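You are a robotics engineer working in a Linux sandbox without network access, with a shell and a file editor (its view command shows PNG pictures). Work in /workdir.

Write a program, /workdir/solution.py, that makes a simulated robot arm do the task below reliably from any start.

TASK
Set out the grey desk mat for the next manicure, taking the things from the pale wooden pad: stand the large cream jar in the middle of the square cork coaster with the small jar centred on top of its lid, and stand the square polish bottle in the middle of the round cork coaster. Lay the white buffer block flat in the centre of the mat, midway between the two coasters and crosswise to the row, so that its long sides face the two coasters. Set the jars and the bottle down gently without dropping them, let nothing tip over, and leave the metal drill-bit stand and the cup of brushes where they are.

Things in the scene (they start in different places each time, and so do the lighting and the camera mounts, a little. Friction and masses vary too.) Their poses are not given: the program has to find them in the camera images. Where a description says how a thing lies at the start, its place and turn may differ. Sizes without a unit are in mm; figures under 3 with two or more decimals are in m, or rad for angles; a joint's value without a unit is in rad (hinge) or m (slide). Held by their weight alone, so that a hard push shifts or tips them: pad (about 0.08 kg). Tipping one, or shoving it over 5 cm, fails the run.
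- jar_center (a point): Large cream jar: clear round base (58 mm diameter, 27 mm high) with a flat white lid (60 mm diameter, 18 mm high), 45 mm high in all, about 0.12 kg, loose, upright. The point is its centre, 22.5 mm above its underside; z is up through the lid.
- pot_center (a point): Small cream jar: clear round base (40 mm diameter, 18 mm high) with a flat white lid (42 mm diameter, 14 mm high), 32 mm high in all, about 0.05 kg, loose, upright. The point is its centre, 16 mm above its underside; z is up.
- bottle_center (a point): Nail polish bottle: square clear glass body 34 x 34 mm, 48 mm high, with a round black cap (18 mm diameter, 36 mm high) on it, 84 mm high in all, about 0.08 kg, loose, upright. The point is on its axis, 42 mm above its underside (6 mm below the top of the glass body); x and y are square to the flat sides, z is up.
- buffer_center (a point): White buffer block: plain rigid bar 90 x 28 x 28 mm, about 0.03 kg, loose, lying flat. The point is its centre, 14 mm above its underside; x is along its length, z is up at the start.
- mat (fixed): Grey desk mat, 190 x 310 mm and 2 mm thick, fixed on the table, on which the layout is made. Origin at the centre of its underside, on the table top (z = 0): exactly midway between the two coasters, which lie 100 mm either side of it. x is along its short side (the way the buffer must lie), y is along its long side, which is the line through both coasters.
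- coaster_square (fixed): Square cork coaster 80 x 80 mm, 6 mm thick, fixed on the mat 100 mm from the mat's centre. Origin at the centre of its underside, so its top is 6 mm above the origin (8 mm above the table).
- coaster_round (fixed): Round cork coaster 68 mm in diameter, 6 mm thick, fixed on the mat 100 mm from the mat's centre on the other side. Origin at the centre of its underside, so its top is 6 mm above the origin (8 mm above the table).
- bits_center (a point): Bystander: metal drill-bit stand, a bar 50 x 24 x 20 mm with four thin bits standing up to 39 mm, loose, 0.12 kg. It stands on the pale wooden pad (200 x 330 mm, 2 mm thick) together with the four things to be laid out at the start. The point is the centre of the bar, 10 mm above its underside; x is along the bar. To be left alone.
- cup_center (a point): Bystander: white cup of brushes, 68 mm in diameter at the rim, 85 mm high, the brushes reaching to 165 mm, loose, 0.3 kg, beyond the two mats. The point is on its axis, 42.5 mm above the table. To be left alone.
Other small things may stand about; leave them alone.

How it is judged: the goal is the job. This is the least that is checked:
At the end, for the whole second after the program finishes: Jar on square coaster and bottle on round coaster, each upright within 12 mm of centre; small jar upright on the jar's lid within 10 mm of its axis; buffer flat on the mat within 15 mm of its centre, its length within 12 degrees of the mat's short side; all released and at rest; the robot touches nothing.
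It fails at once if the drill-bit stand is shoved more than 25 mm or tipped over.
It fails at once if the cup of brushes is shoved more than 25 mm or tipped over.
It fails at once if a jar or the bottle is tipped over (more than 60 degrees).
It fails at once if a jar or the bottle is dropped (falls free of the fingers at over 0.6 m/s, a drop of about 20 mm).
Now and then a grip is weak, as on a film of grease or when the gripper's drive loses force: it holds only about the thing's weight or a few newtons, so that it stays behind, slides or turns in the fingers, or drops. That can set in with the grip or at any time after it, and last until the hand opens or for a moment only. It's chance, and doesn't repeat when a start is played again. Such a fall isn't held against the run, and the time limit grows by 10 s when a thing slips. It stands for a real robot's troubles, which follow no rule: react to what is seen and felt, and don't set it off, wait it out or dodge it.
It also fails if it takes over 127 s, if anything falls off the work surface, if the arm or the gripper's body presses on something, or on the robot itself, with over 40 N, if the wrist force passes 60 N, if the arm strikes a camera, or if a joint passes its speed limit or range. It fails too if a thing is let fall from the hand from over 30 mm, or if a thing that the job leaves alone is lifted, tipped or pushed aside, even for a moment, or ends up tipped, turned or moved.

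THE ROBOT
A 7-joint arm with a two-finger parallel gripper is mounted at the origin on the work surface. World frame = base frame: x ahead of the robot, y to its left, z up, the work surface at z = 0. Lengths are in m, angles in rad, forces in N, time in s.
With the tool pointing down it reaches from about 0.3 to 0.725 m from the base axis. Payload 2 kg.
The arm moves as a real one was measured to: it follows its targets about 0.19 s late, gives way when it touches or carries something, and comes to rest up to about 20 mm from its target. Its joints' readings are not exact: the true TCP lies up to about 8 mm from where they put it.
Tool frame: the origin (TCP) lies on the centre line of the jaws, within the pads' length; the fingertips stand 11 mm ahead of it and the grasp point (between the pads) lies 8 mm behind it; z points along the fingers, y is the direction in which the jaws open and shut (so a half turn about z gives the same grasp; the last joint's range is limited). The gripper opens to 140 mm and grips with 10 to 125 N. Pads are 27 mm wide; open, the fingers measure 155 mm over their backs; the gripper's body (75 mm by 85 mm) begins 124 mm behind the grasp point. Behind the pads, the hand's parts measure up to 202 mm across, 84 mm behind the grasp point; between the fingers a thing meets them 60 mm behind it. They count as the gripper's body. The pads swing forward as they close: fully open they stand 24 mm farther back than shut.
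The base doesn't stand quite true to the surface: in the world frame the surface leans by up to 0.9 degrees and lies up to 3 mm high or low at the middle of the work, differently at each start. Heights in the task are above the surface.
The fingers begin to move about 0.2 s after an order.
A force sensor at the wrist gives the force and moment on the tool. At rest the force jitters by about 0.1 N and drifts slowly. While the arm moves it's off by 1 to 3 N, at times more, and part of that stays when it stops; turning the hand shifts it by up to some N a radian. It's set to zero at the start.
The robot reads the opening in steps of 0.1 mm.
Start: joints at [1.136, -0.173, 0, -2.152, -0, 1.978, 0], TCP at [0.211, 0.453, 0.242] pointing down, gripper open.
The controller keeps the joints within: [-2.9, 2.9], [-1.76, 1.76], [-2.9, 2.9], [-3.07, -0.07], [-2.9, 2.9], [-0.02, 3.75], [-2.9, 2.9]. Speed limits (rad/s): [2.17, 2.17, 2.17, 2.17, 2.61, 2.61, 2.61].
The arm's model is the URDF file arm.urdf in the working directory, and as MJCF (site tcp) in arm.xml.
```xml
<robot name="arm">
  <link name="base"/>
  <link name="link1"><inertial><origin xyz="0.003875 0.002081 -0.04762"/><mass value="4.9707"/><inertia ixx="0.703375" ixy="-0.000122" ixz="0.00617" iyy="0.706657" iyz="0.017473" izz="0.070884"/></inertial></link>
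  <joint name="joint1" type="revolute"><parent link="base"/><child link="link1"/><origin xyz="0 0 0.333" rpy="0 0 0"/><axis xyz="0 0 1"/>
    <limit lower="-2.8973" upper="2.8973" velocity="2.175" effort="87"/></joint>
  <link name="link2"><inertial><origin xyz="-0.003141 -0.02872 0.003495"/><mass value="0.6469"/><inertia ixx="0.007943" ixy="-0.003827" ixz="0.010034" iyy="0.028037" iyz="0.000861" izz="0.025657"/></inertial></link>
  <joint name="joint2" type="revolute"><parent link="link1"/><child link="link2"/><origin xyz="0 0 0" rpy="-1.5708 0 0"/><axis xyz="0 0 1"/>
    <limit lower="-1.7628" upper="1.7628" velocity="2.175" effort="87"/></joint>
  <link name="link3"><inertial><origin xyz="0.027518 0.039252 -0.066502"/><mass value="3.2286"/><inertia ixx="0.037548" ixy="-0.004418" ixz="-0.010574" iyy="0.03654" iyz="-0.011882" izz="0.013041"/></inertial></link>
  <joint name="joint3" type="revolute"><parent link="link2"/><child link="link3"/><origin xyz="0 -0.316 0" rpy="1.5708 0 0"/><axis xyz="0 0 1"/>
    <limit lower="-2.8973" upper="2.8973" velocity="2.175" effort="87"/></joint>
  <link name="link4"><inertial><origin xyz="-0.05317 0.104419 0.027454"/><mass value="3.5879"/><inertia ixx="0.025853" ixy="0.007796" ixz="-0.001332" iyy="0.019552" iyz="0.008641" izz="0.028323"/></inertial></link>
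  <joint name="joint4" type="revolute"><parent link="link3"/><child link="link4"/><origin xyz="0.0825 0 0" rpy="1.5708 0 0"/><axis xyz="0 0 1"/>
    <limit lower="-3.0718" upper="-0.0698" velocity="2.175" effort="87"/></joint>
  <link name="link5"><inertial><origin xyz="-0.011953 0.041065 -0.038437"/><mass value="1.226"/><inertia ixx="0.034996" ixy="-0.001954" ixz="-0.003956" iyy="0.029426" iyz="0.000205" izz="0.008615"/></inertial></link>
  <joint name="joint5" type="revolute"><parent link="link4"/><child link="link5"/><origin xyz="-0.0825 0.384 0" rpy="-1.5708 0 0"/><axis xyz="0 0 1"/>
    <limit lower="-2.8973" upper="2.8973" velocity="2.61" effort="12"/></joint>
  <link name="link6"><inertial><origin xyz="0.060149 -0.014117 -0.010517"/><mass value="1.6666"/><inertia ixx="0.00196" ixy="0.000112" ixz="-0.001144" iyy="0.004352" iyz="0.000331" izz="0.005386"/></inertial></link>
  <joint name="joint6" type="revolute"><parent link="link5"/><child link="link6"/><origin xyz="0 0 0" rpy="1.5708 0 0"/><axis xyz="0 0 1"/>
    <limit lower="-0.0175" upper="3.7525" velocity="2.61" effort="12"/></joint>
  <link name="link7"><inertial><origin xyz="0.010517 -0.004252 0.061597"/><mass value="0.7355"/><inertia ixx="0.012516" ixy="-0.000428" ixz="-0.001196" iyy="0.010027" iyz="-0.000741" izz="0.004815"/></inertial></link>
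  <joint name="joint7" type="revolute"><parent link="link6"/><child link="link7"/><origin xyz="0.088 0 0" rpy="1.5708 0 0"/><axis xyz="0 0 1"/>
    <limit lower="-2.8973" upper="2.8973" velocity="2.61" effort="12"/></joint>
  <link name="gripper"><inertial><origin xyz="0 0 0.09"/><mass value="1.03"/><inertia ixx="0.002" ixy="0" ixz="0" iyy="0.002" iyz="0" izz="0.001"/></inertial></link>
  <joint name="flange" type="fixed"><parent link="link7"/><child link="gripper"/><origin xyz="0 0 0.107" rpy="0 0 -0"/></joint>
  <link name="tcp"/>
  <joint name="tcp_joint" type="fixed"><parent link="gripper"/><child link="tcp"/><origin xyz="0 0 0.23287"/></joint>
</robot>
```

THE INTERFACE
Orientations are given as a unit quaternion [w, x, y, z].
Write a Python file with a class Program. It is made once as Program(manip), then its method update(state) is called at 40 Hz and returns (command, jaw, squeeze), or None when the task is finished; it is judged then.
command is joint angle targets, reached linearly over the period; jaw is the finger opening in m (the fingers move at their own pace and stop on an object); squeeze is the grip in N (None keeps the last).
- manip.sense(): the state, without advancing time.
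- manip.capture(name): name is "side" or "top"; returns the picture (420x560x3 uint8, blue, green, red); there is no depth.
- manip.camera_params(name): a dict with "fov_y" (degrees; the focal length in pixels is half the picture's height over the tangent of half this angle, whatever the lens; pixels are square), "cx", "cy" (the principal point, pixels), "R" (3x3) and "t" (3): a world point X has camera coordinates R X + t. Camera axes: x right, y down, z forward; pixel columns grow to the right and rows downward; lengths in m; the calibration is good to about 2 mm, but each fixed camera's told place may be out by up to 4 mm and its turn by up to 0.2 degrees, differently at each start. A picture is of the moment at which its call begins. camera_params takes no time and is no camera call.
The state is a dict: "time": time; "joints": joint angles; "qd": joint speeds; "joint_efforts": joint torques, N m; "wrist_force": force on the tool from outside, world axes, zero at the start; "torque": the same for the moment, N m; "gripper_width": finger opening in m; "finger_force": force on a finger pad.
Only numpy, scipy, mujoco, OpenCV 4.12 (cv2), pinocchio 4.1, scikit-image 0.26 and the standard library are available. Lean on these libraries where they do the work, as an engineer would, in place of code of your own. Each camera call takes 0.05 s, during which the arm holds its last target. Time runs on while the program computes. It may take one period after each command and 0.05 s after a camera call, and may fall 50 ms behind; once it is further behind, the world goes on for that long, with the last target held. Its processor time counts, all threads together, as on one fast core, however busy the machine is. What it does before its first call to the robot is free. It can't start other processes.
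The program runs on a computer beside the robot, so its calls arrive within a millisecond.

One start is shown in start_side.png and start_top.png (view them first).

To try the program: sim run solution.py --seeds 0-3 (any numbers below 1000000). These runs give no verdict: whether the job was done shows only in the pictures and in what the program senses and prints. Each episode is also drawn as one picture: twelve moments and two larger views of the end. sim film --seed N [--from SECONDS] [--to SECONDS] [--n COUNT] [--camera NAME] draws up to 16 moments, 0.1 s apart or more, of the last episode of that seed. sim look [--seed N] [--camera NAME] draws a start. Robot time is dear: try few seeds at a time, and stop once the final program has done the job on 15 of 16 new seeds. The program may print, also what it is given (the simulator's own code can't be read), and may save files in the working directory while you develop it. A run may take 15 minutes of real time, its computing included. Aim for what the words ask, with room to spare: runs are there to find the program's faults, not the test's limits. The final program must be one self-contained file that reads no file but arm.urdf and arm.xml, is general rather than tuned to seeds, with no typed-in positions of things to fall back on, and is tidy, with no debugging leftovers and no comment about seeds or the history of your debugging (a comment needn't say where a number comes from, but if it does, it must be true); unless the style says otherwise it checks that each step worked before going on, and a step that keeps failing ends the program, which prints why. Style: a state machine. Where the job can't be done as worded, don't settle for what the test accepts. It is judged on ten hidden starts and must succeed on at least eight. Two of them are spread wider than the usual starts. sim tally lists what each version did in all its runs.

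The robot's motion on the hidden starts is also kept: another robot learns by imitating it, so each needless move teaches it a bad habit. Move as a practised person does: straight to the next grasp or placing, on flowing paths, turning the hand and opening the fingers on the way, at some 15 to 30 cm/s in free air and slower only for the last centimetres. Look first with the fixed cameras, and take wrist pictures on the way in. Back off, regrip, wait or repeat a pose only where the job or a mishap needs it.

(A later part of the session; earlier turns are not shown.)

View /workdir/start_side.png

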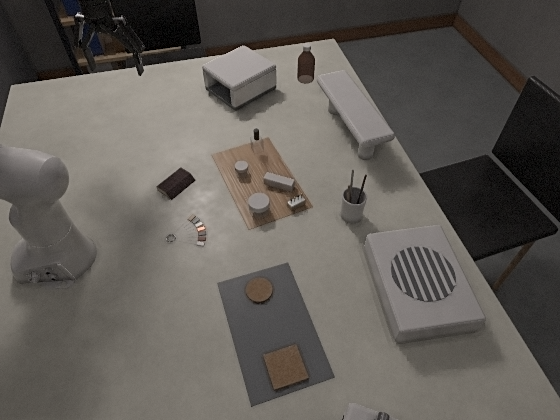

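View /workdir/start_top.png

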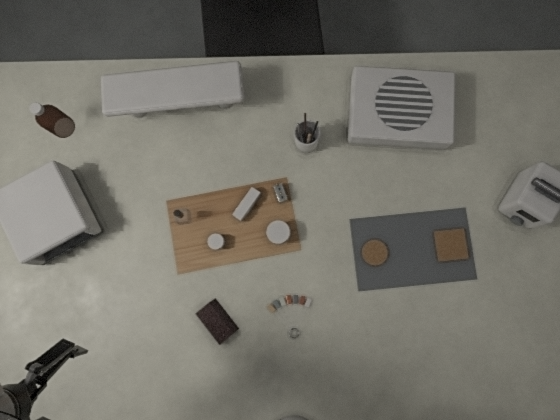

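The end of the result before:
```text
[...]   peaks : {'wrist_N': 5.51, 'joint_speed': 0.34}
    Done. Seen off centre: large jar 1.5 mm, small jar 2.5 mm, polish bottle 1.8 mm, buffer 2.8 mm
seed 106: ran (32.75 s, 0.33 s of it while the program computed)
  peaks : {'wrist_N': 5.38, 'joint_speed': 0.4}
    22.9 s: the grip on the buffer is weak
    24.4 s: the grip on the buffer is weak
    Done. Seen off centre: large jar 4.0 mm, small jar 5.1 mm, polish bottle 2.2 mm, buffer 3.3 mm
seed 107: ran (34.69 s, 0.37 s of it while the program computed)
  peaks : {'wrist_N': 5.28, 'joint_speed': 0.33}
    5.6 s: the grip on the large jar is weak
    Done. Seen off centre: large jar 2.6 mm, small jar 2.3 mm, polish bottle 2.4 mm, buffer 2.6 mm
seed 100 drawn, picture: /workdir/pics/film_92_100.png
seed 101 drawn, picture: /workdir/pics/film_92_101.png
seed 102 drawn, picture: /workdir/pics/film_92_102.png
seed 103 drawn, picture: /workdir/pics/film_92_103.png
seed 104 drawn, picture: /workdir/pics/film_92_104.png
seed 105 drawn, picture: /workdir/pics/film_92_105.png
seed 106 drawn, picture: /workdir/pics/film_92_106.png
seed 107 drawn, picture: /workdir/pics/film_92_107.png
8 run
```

```bash
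cd /workdir; sim run solution.py --seeds 108-115 | sed 's/(forces smoothed.*limit)//' | grep -v 'printed:\|drawn'; python - <<'E'
import cv2,glob,numpy as np
for k,rng in enumerate((range(100,108),range(108,116))):
    I=[cv2.imread(glob.glob(f'pics/film_*_{s}.png')[0]) for s in rng]
    C=[np.hstack([cv2.resize(i[790:1040,90:560],None,fx=1.2,fy=1.2,interpolation=cv2.INTER_CUBIC),cv2.resize(i[770:1105,760:1020],(233,300),interpolation=cv2.INTER_CUBIC)]) for i in I]
    cv2.imwrite(f'pics/v{k}.png',np.vstack([np.hstack(C[i:i+2]) for i in range(0,8,2)]))
E
sed -n '/^class Servo/,/^class State/p' solution.py | head -520; grep -o 'def [a-z_]*' solution.py | sort | uniq -d
```

View /workdir/pics/v0.png

View /workdir/pics/v1.png

```text
seed 108: ran (30.25 s, 0.42 s of it while the program computed)
  peaks : {'wrist_N': 5.09, 'joint_speed': 0.47}
    Done. Seen off centre: large jar 0.3 mm, small jar 2.9 mm, polish bottle 1.5 mm, buffer 2.7 mm
seed 109: ran (29.87 s, 0.33 s of it while the program computed)
  peaks : {'wrist_N': 5.89, 'joint_speed': 0.56}
    16.6 s: the grip on the large jar is weak
    Done. Seen off centre: large jar 2.2 mm, small jar 2.7 mm, polish bottle 2.4 mm, buffer 2.3 mm
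seed 110: ran (30.08 s, 0.38 s of it while the program computed)
  peaks : {'wrist_N': 5.76, 'joint_speed': 0.37}
    Done. Seen off centre: large jar 2.6 mm, small jar 4.3 mm, polish bottle 2.1 mm, buffer 1.7 mm
seed 111: ran (29.17 s, 0.39 s of it while the program computed)
  peaks : {'wrist_N': 5.47, 'joint_speed': 0.38}
    Done. Seen off centre: large jar 1.2 mm, small jar 2.7 mm, polish bottle 1.0 mm, buffer 0.2 mm
seed 112: ran (30.59 s, 0.32 s of it while the program computed)
  peaks : {'wrist_N': 4.96, 'joint_speed': 0.34}
    Done. Seen off centre: large jar 1.0 mm, small jar 0.9 mm, polish bottle 1.3 mm, buffer 1.5 mm
seed 113: ran (28.55 s, 0.25 s of it while the program computed)
  peaks : {'wrist_N': 6.71, 'joint_speed': 0.38}
    Done. Seen off centre: large jar 2.0 mm, small jar 3.6 mm, polish bottle 1.9 mm, buffer 2.4 mm
seed 114: ran (28.09 s, 0.27 s of it while the program computed)
  peaks : {'wrist_N': 6.11, 'joint_speed': 0.31}
    Done. Seen off centre: large jar 3.7 mm, small jar 3.5 mm, polish bottle 1.9 mm, buffer 3.4 mm
seed 115: ran (28.86 s, 0.31 s of it while the program computed)
  peaks : {'wrist_N': 5.15, 'joint_speed': 0.69}
    Done. Seen off centre: large jar 3.7 mm, small jar 4.3 mm, polish bottle 2.5 mm, buffer 1.1 mm
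8 run
class Servo:
    """Offsets the joint targets by what the arm's springs need to follow the wanted motion.

    The stiffness, damping, friction and delay were identified from the arm's logged torques.
    """

    LEAD = 0.095            # from a command to its effect
    FLANGE_STIFFNESS = np.array([400.0] * 3 + [15.0] * 3)
    FLANGE_DAMPING = np.array([37.0] * 3 + [2.0] * 3)
    JOINT_STIFFNESS = np.diag([40.0, 30.0, 50.0, 25.0, 35.0, 25.0, 10.0])
    JOINT_DAMPING = np.diag([5.6, 6.6, 5.0, 6.0, 3.0, 2.4, 1.2])
    FRICTION = 0.85 * np.array([0.9, 1.15, 0.85, 0.78, 0.72, 0.73, 0.32])
    GAIN, RATE_GAIN, SUM_GAIN = 0.7, 0.5, 2.0
    STRONG = [0, 1, 3]
    UNSTICK, CREEP = 8.0, 0.016     # friction is cancelled towards the error, above a creep

    def __init__(self, kinematics):
        self.kin = kinematics
        self.history = deque(maxlen=12)
        self.load = np.zeros(7)
        self.drag = np.zeros(7)

    def command(self, q, state, learn, held_for=0.0):
        """Joint targets that bring the joints to q, LEAD from now.

        Targets that will be held during a camera call are advanced by half of that time.
        """
        now = state["time"]
        then, last_q, last_qd = self.history[-1] if self.history else (now, q, np.zeros(7))
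        dt = max(now - then, PERIOD)
        qd = (q - last_q) / dt
        qdd = (qd - last_qd) / dt
        self.history.append((now, q, qd))
        times, qs, qds = (np.array(column) for column in zip(*self.history))
        due, due_speed = (np.array([np.interp(now - self.LEAD, times, c) for c in rows.T])
                          for rows in (qs, qds))
        error = due - state["joints"]

        # The three strong joints also make up for whatever the others leave undone.
        tip = self.kin.jacobian(q)[:3]
        error[self.STRONG] = np.linalg.solve(tip[:, self.STRONG], tip @ error)

        jac = self.kin.flange_jacobian(q)
        stiffness = jac.T * self.FLANGE_STIFFNESS @ jac + self.JOINT_STIFFNESS
        damping = jac.T * self.FLANGE_DAMPING @ jac + self.JOINT_DAMPING
        if learn:
            self.load = np.clip(self.load + self.SUM_GAIN * PERIOD * stiffness @ error, -3.0, 3.0)
        self.drag += 0.6 * (self.FRICTION * np.tanh((qd + self.UNSTICK * error) / self.CREEP)
                            - self.drag)
        torque = (self.kin.inertia_torque(q, qdd) + self.drag + self.load
                  + damping @ (qd + qdd * PERIOD / 2 + self.RATE_GAIN * (due_speed - state["qd"])))
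        return q + qd * held_for / 2 + self.GAIN * error + np.linalg.solve(stiffness, torque)


class Glide:
    """Follows a value that changes in steps, without a jerk."""

    def __init__(self, size):
        self.stages = np.zeros((2, size))

    def __call__(self, target):
        self.stages[0] += 0.25 * (target - self.stages[0])
        self.stages[1] += 0.25 * (self.stages[0] - self.stages[1])
        return self.stages[1]


def hand_posts(opening, held=None):
    """Rows (x, y, radius, underside above the TCP) of posts that cover the hand and its load."""
    half = opening / 2
    rows = [[0.0, 0.0, 0.045, 0.079], [0.0, 0.0, 0.060, 0.160]]
    for side in (-1, 1):
        rows += [[-0.007, side * (half + 0.004), 0.008, 0.0],
                 [0.007, side * (half + 0.004), 0.008, 0.0],
                 [0.0, side * (half + 0.012), 0.020, 0.055],
                 [0.0, side * max(half + 0.012, 0.045), 0.022, 0.100]]
    if held:
        rows += [[along, 0.0, held.radius, -held.grip_height] for along in held.spine()]
    return np.array(rows) - [0, 0, 0, fingertip_drop(opening)]


def elbow_angle(positions):
    """The bend of the elbow for TCP positions with the hand pointing down."""
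    upper, fore = np.hypot(0.316, 0.0825), np.hypot(0.384, 0.0825)
    span = np.hypot(np.hypot(*positions[:, :2].T) - 0.088, positions[:, 2] + 0.340 - 0.333)
    return np.arccos(np.clip((span ** 2 - upper ** 2 - fore ** 2) / (2 * upper * fore), -1, 1))


def gaps(posts, xy, yaws, obstacles):
    """Level gaps, indexed [pose, post, obstacle], and the posts' places."""
    offsets = (posts[:, 0] + 1j * posts[:, 1]) * np.exp(1j * yaws)[:, None]
    places = np.stack([offsets.real, offsets.imag], axis=-1) + np.reshape(xy, (-1, 1, 2))
    apart = np.linalg.norm(places[:, :, None] - obstacles[:, :2], axis=-1)
    return apart - posts[:, 2, None] - obstacles[:, 2], places


class Arc:
    """A timed move between poses (x, y, z, yaw): straight up, over in a curve, straight down."""

    SPEED, ACCELERATION, JOINT_RATE = 0.26, 0.7, 1.6
    TOUCH_SPEED, TOUCH_ZONE, OVERTRAVEL = 0.022, 0.005, 0.018
    MARGIN = 0.018          # kept from obstacles, sideways and upwards
    STEEPEST = 5.0          # slope that is always allowed next to either end

    def __init__(self, start, goal, rise, dip, posts, obstacles, lowest, touch=False):
        """`lowest` gives the least z of the TCP for places on the way; with `touch`
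        the move ends slowly and carries on below the goal, for the caller to stop it."""
        self.goal = goal
        first, last = start + [0, 0, rise, 0], goal + [0, 0, dip, 0]
        curve = self.curve(first, last, rise > 0, dip > 0, posts, obstacles, lowest)
        end = goal - [0, 0, self.OVERTRAVEL * touch, 0]
        poses = np.vstack([np.linspace(start, first, 20), curve, np.linspace(last, end, 40)])
        self.times, self.poses = self.schedule(poses, touch)
        down = (np.abs(self.poses - goal)[:, [0, 1, 3]].max(axis=1) < 1e-4) & (
            self.poses[:, 2] <= goal[2] + 1e-4)
        self.duration = self.times[-1]
        self.arrival = self.times[np.argmax(down)] if touch else self.duration

    def curve(self, first, last, leave_up, arrive_down, posts, obstacles, lowest):
        """The shortest of a family of Bezier curves that clears the obstacles."""
        u = np.linspace(0, 1, 161)
        basis = np.array([c * u ** k * (1 - u) ** (5 - k)
                          for k, c in enumerate((1, 5, 10, 10, 5, 1))])
        share = basis[3:].sum(axis=0)
        poses = first + share[:, None] * (last - first)
        poses[:, 3] = first[3] + (last[3] - first[3]) * ease((u - 0.1) / 0.75)

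        near = gaps(posts, poses[:, :2], poses[:, 3], obstacles)[0] < self.MARGIN
        over = obstacles[:, 4] - posts[:, 3, None] + self.MARGIN
        needed = np.maximum(np.where(near, over, 0.0).max(axis=(1, 2), initial=0.0),
                            lowest(poses[:, :2]))
        for end in (first, last):
            swept = np.hypot(*(poses - end)[:, :2].T) + 0.05 * np.abs(poses[:, 3] - end[3])
            needed = np.minimum(needed, end[2] + self.STEEPEST * swept)

        level = np.hypot(*(last - first)[:2])
        least = min(0.055, 0.3 * level)
        lifts = np.arange(0.0, 0.2, 0.012)
        a, b = (g.ravel() for g in np.meshgrid(lifts + least * leave_up,
                                               lifts + least * arrive_down))
        zs = np.c_[0 * a + first[2], first[2] + a / 2, first[2] + a,
                   last[2] + b, last[2] + b / 2, 0 * b + last[2]] @ basis
        lengths = np.hypot(np.diff(zs), level * np.diff(share)).sum(axis=1)
        poses[:, 2] = zs[np.argmin(lengths + 100 * np.maximum(needed - zs, 0).max(axis=1))]
        return poses

    def schedule(self, poses, touch):
        """Time the path within limits on speed, acceleration and the wrist's and elbow's rates."""
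        steps = np.linalg.norm(np.diff(poses, axis=0) * [1, 1, 1, 0.01], axis=1)
        along = np.r_[0.0, np.cumsum(steps + 1e-9)]
        s, ds = np.linspace(0, along[-1], 300, retstep=True)
        poses = np.column_stack([np.interp(s, along, column) for column in poses.T])
        bend = np.linalg.norm(np.gradient(np.gradient(poses[:, :3], ds, axis=0), ds, axis=0), axis=1)
        twist = np.abs(np.gradient(poses[:, 3] - np.arctan2(poses[:, 1], poses[:, 0]), ds))
        elbow = np.abs(np.gradient(elbow_angle(poses[:, :3]), ds))
        limit = np.minimum(np.sqrt(2.2 * self.ACCELERATION / (bend + 1e-6)),
                           self.JOINT_RATE / (np.maximum(twist, elbow) + 1e-6))
        limit = limit.clip(0.01, self.SPEED)
        to_go = s[-1] - s
        if not touch:
            limit = np.minimum(limit, 0.035 + 5.0 * to_go)
        else:
            to_go = np.maximum(to_go - self.OVERTRAVEL - self.TOUCH_ZONE, 0.0)
            limit = np.minimum(limit, self.TOUCH_SPEED + 3.5 * to_go)
        limit[[0, -1]] = 0.0
        reach = 2 * self.ACCELERATION * np.abs(s[:, None] - s)
        speed = np.sqrt((limit ** 2 + reach).min(axis=1))
        times = np.r_[0.0, np.cumsum(2 * ds / (speed[1:] + speed[:-1]))]
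        ticks = np.arange(-0.1, times[-1] + 0.1, 0.005)
        timed = np.column_stack([np.interp(ticks, times, column) for column in poses.T])
        return ticks - ticks[0], gaussian_filter1d(timed, 11, axis=0, mode="nearest")

    def at(self, t):
        return np.array([np.interp(t, self.times, column) for column in self.poses.T])


# ---------------------------------------------------------------- vision

class Picture:
    """One camera frame, with the calibration and the robot's state at that moment."""

    def __init__(self, camera, image, params, state):
        self.camera = camera
        self.image = cv2.GaussianBlur(image.astype(np.float32), (0, 0), 0.5)
        self.rotation, self.shift = np.array(params["R"]), np.array(params["t"])
        self.eye = -self.rotation.T @ self.shift
        focal = image.shape[0] / 2 / np.tan(np.radians(params["fov_y"]) / 2)
        self.lens = np.array([[focal, 0, params["cx"]], [0, focal, params["cy"]], [0, 0, 1]])
        self.joints, self.opening = np.array(state["joints"]), state["gripper_width"]

    def sample(self, pixels):
        return cv2.remap(self.image, pixels.astype(np.float32), None, cv2.INTER_CUBIC,
                         borderMode=cv2.BORDER_REPLICATE)

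    def sees(self, points, balls):
        """Which points have a free line of sight past the balls."""
        rays = points - self.eye
        distance = np.linalg.norm(rays, axis=1, keepdims=True)
        centres = balls[:, :3] - self.eye
        along = (rays / distance) @ centres.T
        aside = (centres ** 2).sum(axis=1) - along ** 2
        return ~((aside < balls[:, 3] ** 2) & (along < distance)).any(axis=1)


class Grid:
    """A square-celled window on the table; rows run along x and columns along y."""
    CELL = 0.002

    def __init__(self, centre, half):
        self.origin = np.asarray(centre) - half
        self.shape = tuple((2 * np.broadcast_to(half, 2) / self.CELL).astype(int) + 1)

    def place(self, row, column):
        return self.origin + self.CELL * np.array([row, column])

    def places(self):
        return self.origin + self.CELL * np.indices(self.shape).transpose(1, 2, 0)


def warmth(image):
    """High on wood and cork, near zero on anything white or grey."""
    return np.log((image[..., 2] + 5) / (image[..., 0] + 5))


def edge_field(image):
    """Edge direction as a doubled angle: unit length on any clear edge, zero where flat."""
    gx = cv2.Scharr(image, cv2.CV_32F, 0, 1, scale=1 / 32)
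    gy = cv2.Scharr(image, cv2.CV_32F, 1, 0, scale=1 / 32)
    channels = np.ones((1, 3), np.float32)
    xx, yy, xy = (cv2.transform(g, channels) for g in (gx * gx, gy * gy, gx * gy))
    return np.dstack([xx - yy, 2 * xy]) / (xx + yy + 12.0)[..., None]


def stencil(mark, yaw):
    """Kernels for a mark's rim (to match with an edge field) and for its inside."""
    reach = int(np.linalg.norm(mark.corners, axis=1).max() / Grid.CELL) + 2
    points, tangents, _ = mark.rim(0.0, step=Grid.CELL)
    cells = np.round((points @ turn(yaw).T)[:, :2] / Grid.CELL).astype(int) + reach
    angle = 2 * (np.arctan2(tangents[:, 1], tangents[:, 0]) + yaw)
    rim = np.zeros((2 * reach + 1, 2 * reach + 1, 2), np.float32)
    np.add.at(rim, tuple(cells.T), -np.c_[np.cos(angle), np.sin(angle)] / len(cells))
    inside = np.zeros(rim.shape[:2], np.float32)
    cv2.fillConvexPoly(inside, cv2.convexHull(cells[:, ::-1].astype(np.int32)), 1.0)
    inside = cv2.erode(inside, np.ones((5, 5)))
    return rim, inside / inside.sum()


Edges = namedtuple("Edges", "picture points tangents dark")


class Survey:
    """Joint estimate of the set-up's errors and of the place (x, y, yaw) of everything."""

    WORK_CENTRE, WORK_HALF = np.array([0.56, 0.0]), np.array([0.36, 0.62])
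    LEAST_LIKENESS, LEAST_AGREEMENT = 0.3, 0.45
    UNKNOWN_PLACE = [0.010, 0.010, 0.2]

    def __init__(self, kinematics):
        self.kin = kinematics
        camera = [0.0017] * 3 + [0.002] * 3
        spreads = {"joints": [0.0035] * 7, "top": camera, "side": camera,
                   "table": [0.002, 0.008, 0.008]}
        spreads.update({name: self.UNKNOWN_PLACE for name in [*SHEET_SIZE, *THINGS]})
        ends = np.cumsum([len(s) for s in spreads.values()])
        self.slot = {name: np.arange(end - len(s), end)
                     for (name, s), end in zip(spreads.items(), ends)}
        self.cov = np.diag(np.concatenate(list(spreads.values())) ** 2)
        self.x = np.zeros(len(self.cov))
        self.base = {"mat": 0.0, "pad": 0.0}    # height of the underside of all that is located
        self.white = {}                         # the bare table's colour in each camera

    # What the estimate says.

    def place(self, name):
        return self.x[self.slot[name]]

    def table_z(self, xy, x=None):
        table = (self.x if x is None else x)[self.slot["table"]]
        return table[0] + (xy - self.WORK_CENTRE) @ table[1:]

    def table_tilt(self, x=None):
        _, sx, sy = (self.x if x is None else x)[self.slot["table"]]
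        return cv2.Rodrigues(np.array([sy, -sx, 0.0]))[0]

    def frame(self, name, x=None):
        place = (self.x if x is None else x)[self.slot[name]]
        tilt = self.table_tilt(x)
        foot = np.r_[place[:2], self.table_z(place[:2], x)]
        return tilt @ turn(place[2]), foot + tilt[:, 2] * self.base[name]

    def joint_error(self):
        return self.x[self.slot["joints"]]

    def outside(self, sheet, xy):
        """How far points lie outside the mat or the pad."""
        place = self.place(sheet)
        local = (xy - place[:2]) @ turn(place[2])[:2, :2]
        return np.linalg.norm((np.abs(local) - np.array(SHEET_SIZE[sheet]) / 2).clip(0), axis=-1)

    def project(self, picture, points, x=None):
        error = (self.x if x is None else x)[self.slot[picture.camera]]
        rotation = cv2.Rodrigues(error[:3])[0] @ picture.rotation
        seen = (points - picture.eye - error[3:]) @ (picture.lens @ rotation).T
        return seen[:, :2] / seen[:, 2:]

    def overhead(self, picture, grid, height):
        """The picture redrawn on a grid, true to scale for whatever is at this height."""
        rows, columns = grid.shape
        cells = np.float32([[0, 0], [columns, 0], [columns, rows], [0, rows]])
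        xy = grid.origin + grid.CELL * cells[:, ::-1]
        pixels = self.project(picture, np.c_[xy, self.table_z(xy) + height])
        warp = cv2.getPerspectiveTransform(cells, pixels.astype(np.float32))
        view = cv2.warpPerspective(picture.image, warp, (columns, rows),
                                   flags=cv2.INTER_LINEAR | cv2.WARP_INVERSE_MAP,
                                   borderMode=cv2.BORDER_REPLICATE)
        return view * (128 / self.white[picture.camera])

    def assume(self, name, place, base):
        """Start afresh on a thing's place."""
        i = self.slot[name]
        self.x[i], self.base[name] = place, base
        self.cov[i, :] = self.cov[:, i] = 0.0
        self.cov[i, i] = np.square(self.UNKNOWN_PLACE)

    # Fitting edges.

    def robot(self, picture):
        return np.vstack(self.kin.balls(picture.joints, picture.opening))

    def edges(self, picture, marks, frame, balls):
        """The marks' edge points that the camera can see."""
        rotation, origin = frame
        eye = (picture.eye - origin) @ rotation
        points, tangents = (np.vstack(part) for part in zip(*(m.edges(eye) for m in marks)))
        world = points @ rotation.T + origin
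        pixels = self.project(picture, world)
        size = np.array(picture.image.shape[1::-1])
        keep = picture.sees(world, balls) & ((pixels > 6) & (pixels < size - 6)).all(axis=1)
        return Edges(picture, points[keep], tangents[keep], marks[0].dark), keep.mean()

    def draw(self, edges, frame, x):
        """Pixels of edge points, and the outward normals there."""
        rotation, origin = frame
        world = np.r_[edges.points, edges.points + 1e-3 * edges.tangents] @ rotation.T + origin
        pixels, ahead = np.split(self.project(edges.picture, world, x), 2)
        normals = (ahead - pixels)[:, ::-1] * [-1, 1]
        return pixels, normals / np.linalg.norm(normals, axis=1, keepdims=True)

    @staticmethod
    def contrast(edges, pixels, normals, offsets):
        """Edge strength at offsets along each normal; a dark mark must be darker inside."""
        offsets = offsets - 0.35 * edges.dark       # blur makes dark things look smaller
        steps = offsets[None, :, None] * normals[:, None, :] + pixels[:, None, :]
        outer = edges.picture.sample(steps + 0.6 * normals[:, None, :])
        inner = edges.picture.sample(steps - 0.6 * normals[:, None, :])
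        if edges.dark:
            return np.maximum((outer - inner).mean(axis=2), 0.0)
        return np.sqrt(((outer - inner) ** 2).mean(axis=2))

    def measure(self, edges, pixels, normals, reach):
        """Offset of the strongest edge along each normal, and the trust put in it."""
        offsets = np.linspace(-reach, reach, 25)
        strength = self.contrast(edges, pixels, normals, offsets)
        best = strength.argmax(axis=1)
        i, rows = np.clip(best, 1, len(offsets) - 2), np.arange(len(best))
        before, peak, after = (strength[rows, i + k] for k in (-1, 0, 1))
        between = 0.5 * (after - before) / np.maximum(2 * peak - before - after, 1e-3)
        found = offsets[i] + np.clip(between, -1, 1) * (offsets[1] - offsets[0])
        return found, (best == i) * np.clip((peak - 2.0) / 8.0, 0.0, 1.0)

    @staticmethod
    def snap(edges, pixels, normals, reach):
        """The shift in the picture that best lays an outline on a dark shape."""
        steps = np.arange(-reach, reach + 0.1, 0.5)
        shifts = np.stack(np.meshgrid(steps, steps), axis=-1).reshape(-1, 1, 2)
        outer = edges.picture.sample(pixels + shifts + 0.7 * normals).mean(axis=2)
        inner = edges.picture.sample(pixels + shifts - 1.3 * normals).mean(axis=2)
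        return shifts[np.tanh(3 * (outer - inner) / (outer + 10)).mean(axis=1).argmax()]

    def slopes(self, measured, slots):
        """Derivatives of a function of the estimate by the entries in some slots."""
        now = measured(self.x)
        slopes = np.zeros((np.size(now), len(self.x)))
        for i in np.concatenate([self.slot[slot] for slot in slots]):
            nudged = self.x.copy()
            nudged[i] += 1e-4
            slopes[:, i] = (measured(nudged) - now) / 1e-4
        return slopes

    def fit(self, views, frame_of, slots, reaches, snap_reach, noise):
        """Iterated Kalman update on the edges in some views; kept if enough of them agree.

        `reaches` are the pixels searched in each round, `noise` those of a whole outline.
        """
        x, slopes, shifts = self.x, [], []
        for edges in views:
            pixels, normals = self.draw(edges, frame_of(x), x)

            def across(x, edges=edges, normals=normals):
                rotation, origin = frame_of(x)
                moved = self.project(edges.picture, edges.points @ rotation.T + origin, x)
                return (moved * normals).sum(axis=1)

            slopes.append(self.slopes(across, (*slots, edges.picture.camera)))
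            shifts.append(self.snap(edges, pixels, normals, snap_reach) if edges.dark else 0.0)
        slope, prior = np.vstack(slopes), np.linalg.inv(self.cov)
        for reach in reaches:
            misses, weights, agreed = [], [], []
            for edges, shift in zip(views, shifts):
                pixels, normals = self.draw(edges, frame_of(x), x)
                found, trust = self.measure(edges, pixels + shift, normals, reach)
                misses.append(found + (normals * shift).sum(axis=1))
                weights.append(trust / (1 + (3 * found / reach) ** 2)
                               * 3 / (len(found) + 10) / noise ** 2)
                agreed.append(trust * (np.abs(found) < 0.8))
            weighted = slope.T * np.concatenate(weights)
            cov = np.linalg.inv(prior + weighted @ slope)
            x = self.x + cov @ weighted @ (np.concatenate(misses) + slope @ (x - self.x))
            shifts = [0.0] * len(views)
        if np.concatenate(agreed).mean() < self.LEAST_AGREEMENT:
            return False
        self.x, self.cov = x, (cov + cov.T) / 2
        return True

    def views(self, name, pictures):
        """The views of a located thing that the robot leaves mostly free."""
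        marks = SHEET_MARKS.get(name) or [THINGS[name].mark]
        views = [self.edges(p, marks, self.frame(name), self.robot(p)) for p in pictures]
        return [edges for edges, share in views if share > 0.7]

    def refine(self, name, pictures, reaches=(2.0, 1.5, 1.5)):
        views = self.views(name, pictures)
        return bool(views) and self.fit(views, lambda x: self.frame(name, x), ("table", name),
                                        reaches, snap_reach=2.5, noise=0.25)

    # Finding things.

    def find_sheets(self, pictures):
        """Locate the pad and the mat by the warm colours of wood and cork."""
        grid = Grid(self.WORK_CENTRE, self.WORK_HALF)
        for picture in pictures:
            self.white[picture.camera] = np.full(3, 128, np.float32)
            view = self.overhead(picture, grid, 0.0)[::4, ::4]
            self.white[picture.camera] = np.median(view.reshape(-1, 3), axis=0)
        top = next(p for p in pictures if p.camera == "top")
        warm = (warmth(self.overhead(top, grid, COASTER_TOP / 2)) > 0.22).astype(np.uint8)
        warm = cv2.morphologyEx(warm, cv2.MORPH_OPEN, np.ones((5, 5)))
        patches = []
        for outline in cv2.findContours(warm, cv2.RETR_EXTERNAL, cv2.CHAIN_APPROX_SIMPLE)[0]:
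            (column, row), (across, along), degrees = cv2.minAreaRect(outline)
            yaw = -np.radians(degrees) + (np.pi / 2 if along > across else 0.0)
            size = np.sort([across + 1, along + 1]) * grid.CELL
            patches.append((grid.place(row, column), yaw, size))

        def misfit(patch, size):
            return np.abs(patch[2] - size).sum()

        def pair_misfit(pair):
            gap = np.linalg.norm(pair[0][0] - pair[1][0])
            return misfit(pair[0], 0.080) + misfit(pair[1], 0.068) + abs(gap - 2 * COASTER_Y)

        if len(patches) < 3:
            return False
        pad = min(patches, key=lambda patch: misfit(patch, SHEET_SIZE["pad"]))
        square, disc = min(itertools.permutations(patches, 2), key=pair_misfit)
        row = square[0] - disc[0]
        self.assume("pad", [*pad[0], pad[1]], 0.0)
        self.assume("mat", [*(square[0] + disc[0]) / 2, np.arctan2(-row[0], row[1])], 0.0)
        return all(self.refine(sheet, pictures, reaches=(6.0, 4.0, 2.0, 1.5))
                   for sheet in ("mat", "pad"))

    def likeness(self, name, pictures, grid, base, yaws):
        """Maps, one for each yaw, of how much each cell looks like the thing's place."""
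        mark = THINGS[name].mark
        if mark.dark:
            heights = base + np.linspace(mark.low + 0.002, mark.high - 0.008, 4)
            scores = []
            for picture in pictures:
                grey = np.mean([self.overhead(picture, grid, h).mean(axis=2) for h in heights], 0)
                near, around = (cv2.GaussianBlur(grey, (0, 0), s) for s in (1.5, 7.0))
                scores.append(2 * (around - near) / (around + 10))
            return np.min(scores, axis=0)[None]
        views = [self.overhead(p, grid, base + mark.high) for p in pictures]
        field = np.mean([edge_field(view) for view in views], axis=0)
        unlike = np.mean([np.clip(np.abs(warmth(view)) / 0.3 - 0.3, 0, 1) for view in views], 0)
        maps = []
        for yaw in yaws:
            rim, inside = stencil(mark, yaw)
            maps.append(sum(cv2.filter2D(field[..., k], -1, rim[..., k]) for k in (0, 1))
                        - 0.5 * cv2.filter2D(unlike, -1, inside))
        return np.array(maps)

    def guess(self, name, pictures, centre, half, base, yaws=None):
        """The likeliest place in a window for a thing standing at a height, and its score."""
        thing = THINGS[name]
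        if yaws is None:
            yaws = np.arange(0, np.pi, np.pi / 24) if thing.length else [0.0]
        grid = Grid(centre, np.add(half, max(thing.radius, thing.length / 2) + 0.006))
        maps = self.likeness(name, pictures, grid, base, yaws)
        places = grid.places()
        free = (np.abs(places - centre) <= half).all(axis=2) & (maps.max(axis=0) > 0.2)
        for x, y, radius, low, high in self.obstacles(but=name):
            if high > base + 0.001 and low < base + thing.height - 0.001:
                free &= np.hypot(places[..., 0] - x, places[..., 1] - y) > radius
        points = np.c_[places.reshape(-1, 2), np.full(free.size, base + thing.mark.high)]
        for picture in pictures:
            cells = np.flatnonzero(free)
            free.flat[cells] = picture.sees(points[cells], self.robot(picture))
        maps[:, ~free] = 0.0
        k, row, column = np.unravel_index(maps.argmax(), maps.shape)
        return np.r_[grid.place(row, column), yaws[k]], maps.max()

    def adopt(self, name, pictures, place, base, plausible=lambda: True):
        """Fit a thing near a guessed place; nothing changes unless the fit is good."""
        before = self.x.copy(), self.cov.copy(), dict(self.base)
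        self.assume(name, place, base)
        if self.refine(name, pictures) and plausible():
            return True
        self.x, self.cov, self.base = before
        return False

def __init__
def edges
def goal
def place
```

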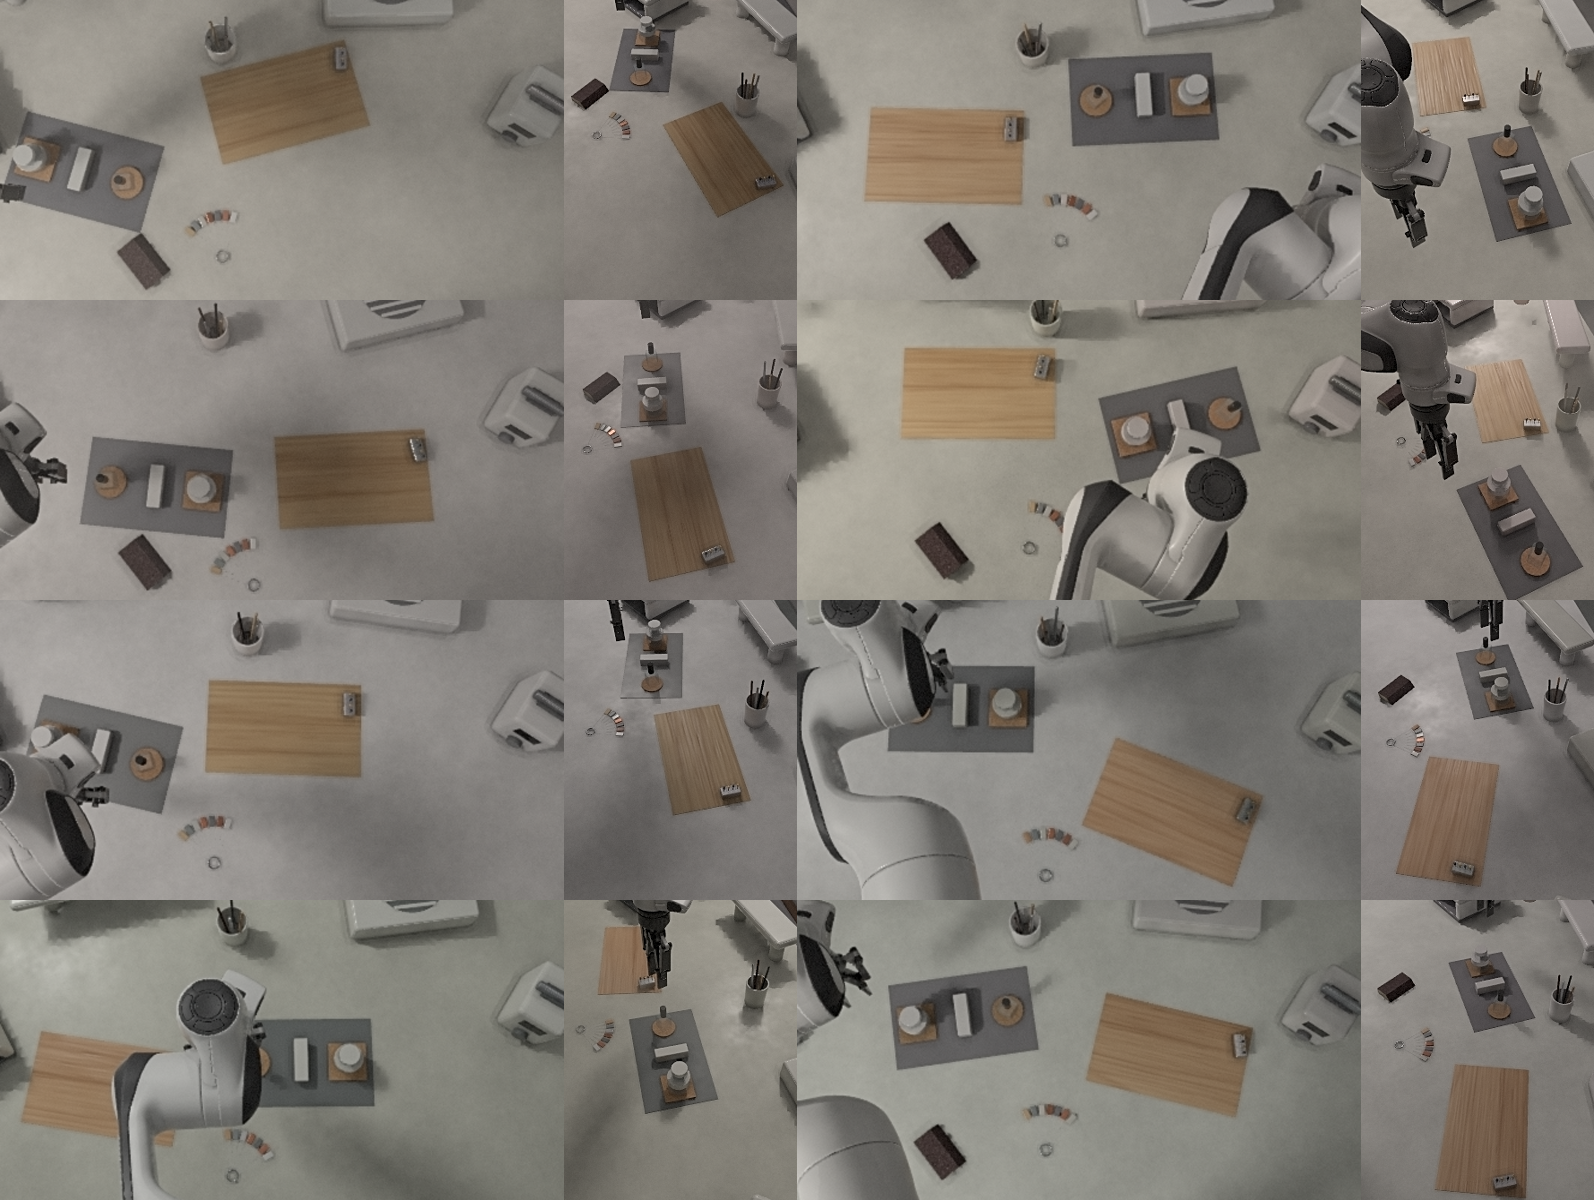

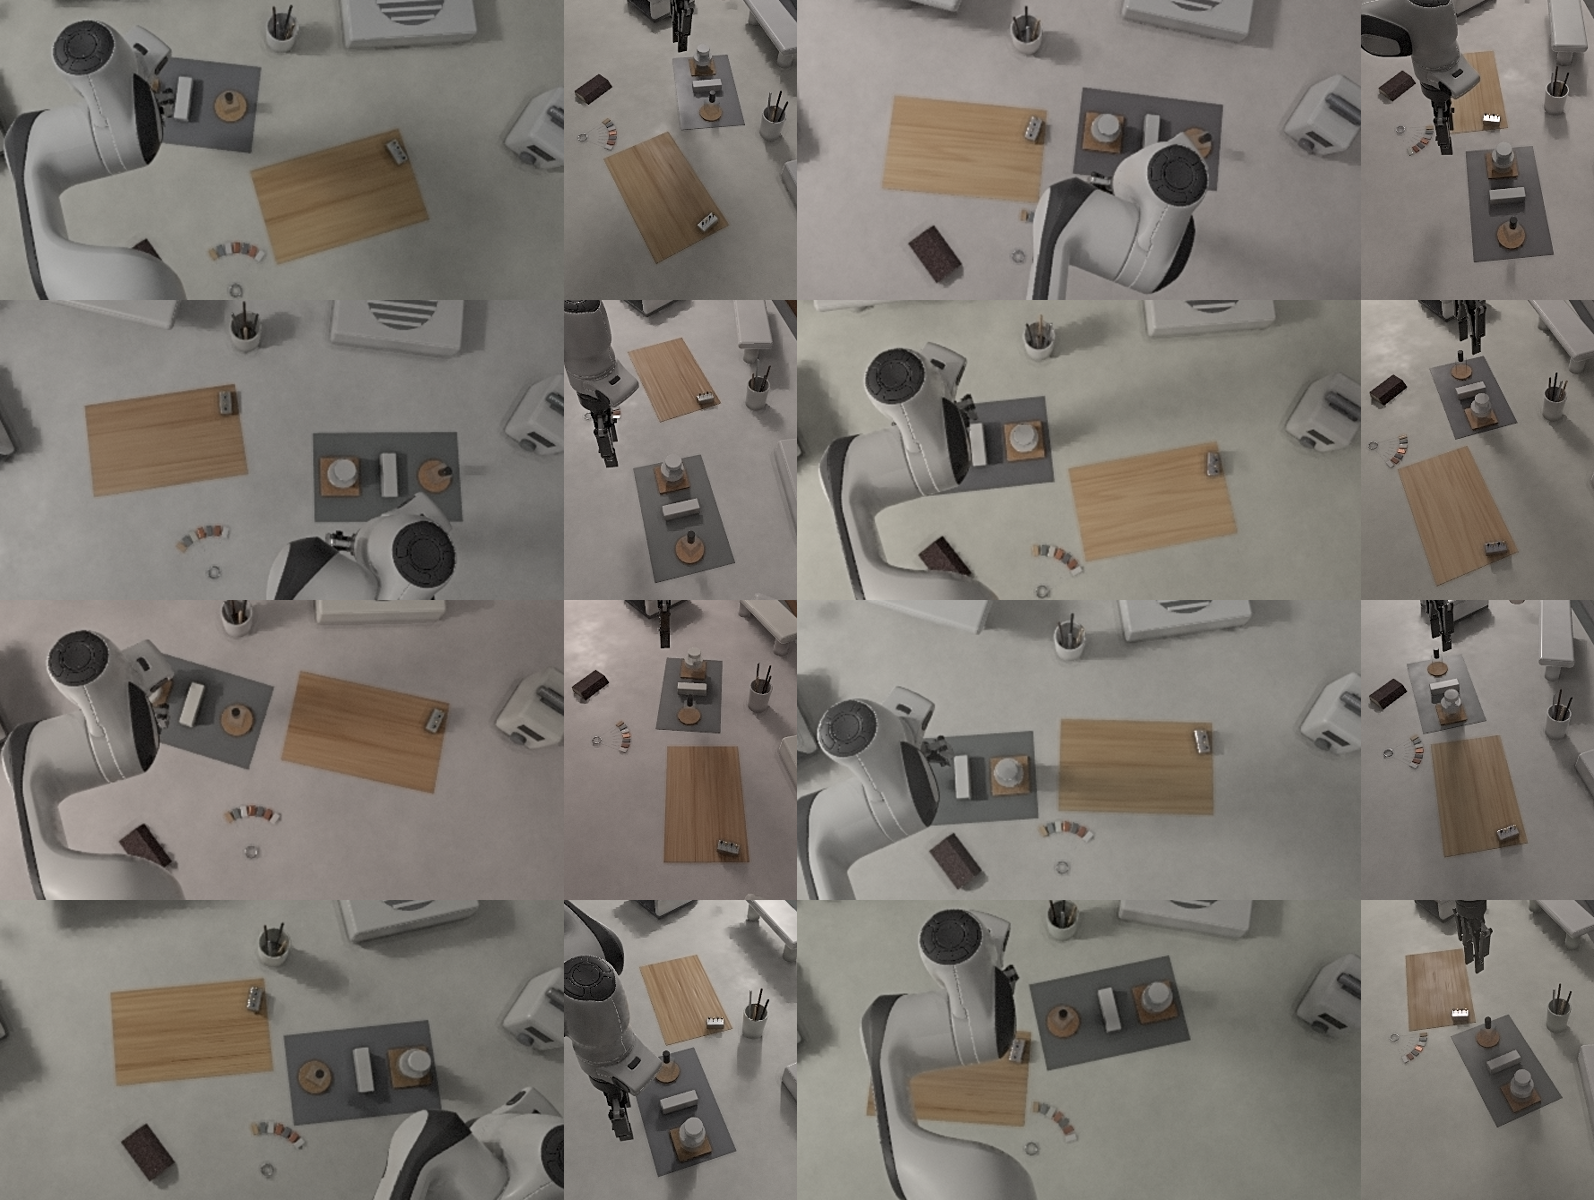

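```bash
cd /workdir; cat > dev/by.py <<'E'
exec(open('dev/tv.py').read().split("if __name__")[0])
for s in [*range(2,16),47]:
    log,pics=pickle.load(open(f'data/r{s}.pkl','rb')); PP=[Picture(n,im,P,st) for n,st,im,P in pics]; S=Survey(kin);S.find_scene(PP[:2]); o=[]
    for n,h in (('bits',.02),('cup',.085)):
        r=[]
        for a,b in zip(PP[:2],PP[-2:]):
            X=np.r_[S.place(n)[:2],h][None]
            if not b.sees(X,S.robot(b)+[0,0,0,.04]).all(): continue
            u=tuple(S.project(a,X)[0]); T=cv2.getRectSubPix(a.image.mean(2),(17,17),u); I=cv2.getRectSubPix(b.image.mean(2),(17,17),u)
            W=cv2.findTransformECC(T,I,np.eye(2,3,dtype='float32'),cv2.MOTION_TRANSLATION,(3,50,1e-4),None,1)[1]; r.append(np.hypot(*W[:,2])*2.6)
        o.append('%s %s'%(n,'%.1f mm'%min(r) if r else '-'))
    print(s,*o)
E
python dev/by.py; sim tally
```

```text
2 bits 0.3 mm cup 0.0 mm
3 bits 0.3 mm cup 0.0 mm
4 bits 0.1 mm cup 0.1 mm
5 bits 0.1 mm cup 0.0 mm
versions 1-2: 5 runs
version 3, dev/grab.py: 52 runs, on seeds 4-55; peak wrist force 0 N, highest fall 0 mm, largest shift of a thing to be left alone 0 mm
version 4, dev/traced.py: 1 runs, on seeds 0; peak wrist force 5 N, highest fall 0 mm, largest shift of a thing to be left alone 0 mm
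version 5, dev/traced.py: 4 runs, on seeds 0-3; peak wrist force 15 N, highest fall 0 mm, largest shift of a thing to be left alone 0 mm
version 6, dev/traced.py: 6 runs, on seeds 2-7; peak wrist force 7 N, highest fall 0 mm, largest shift of a thing to be left alone 0 mm
version 7, dev/traced.py: 8 runs, on seeds 8-15; peak wrist force 7 N, highest fall 0 mm, largest shift of a thing to be left alone 0 mm
version 8, dev/faulty.py: 1 runs, on seeds 16; peak wrist force 6 N, highest fall 7 mm, largest shift of a thing to be left alone 0 mm
version 9, dev/faulty.py: 1 runs, on seeds 17; peak wrist force 4 N, highest fall 65 mm, largest shift of a thing to be left alone 0 mm
version 10, dev/faulty.py: 1 runs, on seeds 16; peak wrist force 7 N, highest fall 0 mm, largest shift of a thing to be left alone 0 mm
version 11, dev/faulty.py: 2 runs, on seeds 18-19; peak wrist force 4 N, highest fall 57 mm, largest shift of a thing to be left alone 0 mm
version 12, dev/faulty.py: 2 runs, on seeds 21,23; peak wrist force 5 N, highest fall 64 mm, largest shift of a thing to be left alone 0 mm
version 13, dev/traced.py: 1 runs, on seeds 47; peak wrist force 5 N, highest fall 0 mm, largest shift of a thing to be left alone 0 mm
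version 14, solution.py as it stands: 16 runs, on seeds 100-115; peak wrist force 7 N, highest fall 0 mm, largest shift of a thing to be left alone 0 mm
Traceback (most recent call last):
  File "/workdir/dev/by.py", line 10, in <module>
    W=cv2.findTransformECC(T,I,np.eye(2,3,dtype='float32'),cv2.MOTION_TRANSLATION,(3,50,1e-4),None,1)[1]; r.append(np.hypot(*W[:,2])*2.6)
      ~~~~~~~~~~~~~~~~~~~~^^^^^^^^^^^^^^^^^^^^^^^^^^^^^^^^^^^^^^^^^^^^^^^^^^^^^^^^^^^^^^^^^^^^^^^^^^^
cv2.error: OpenCV(4.12.0) /io/opencv/modules/video/src/ecc.cpp:589: error: (-7:Iterations do not converge) The algorithm stopped before its convergence. The correlation is going to be minimized. Images may be uncorrelated or non-overlapped in function 'findTransformECC'
```

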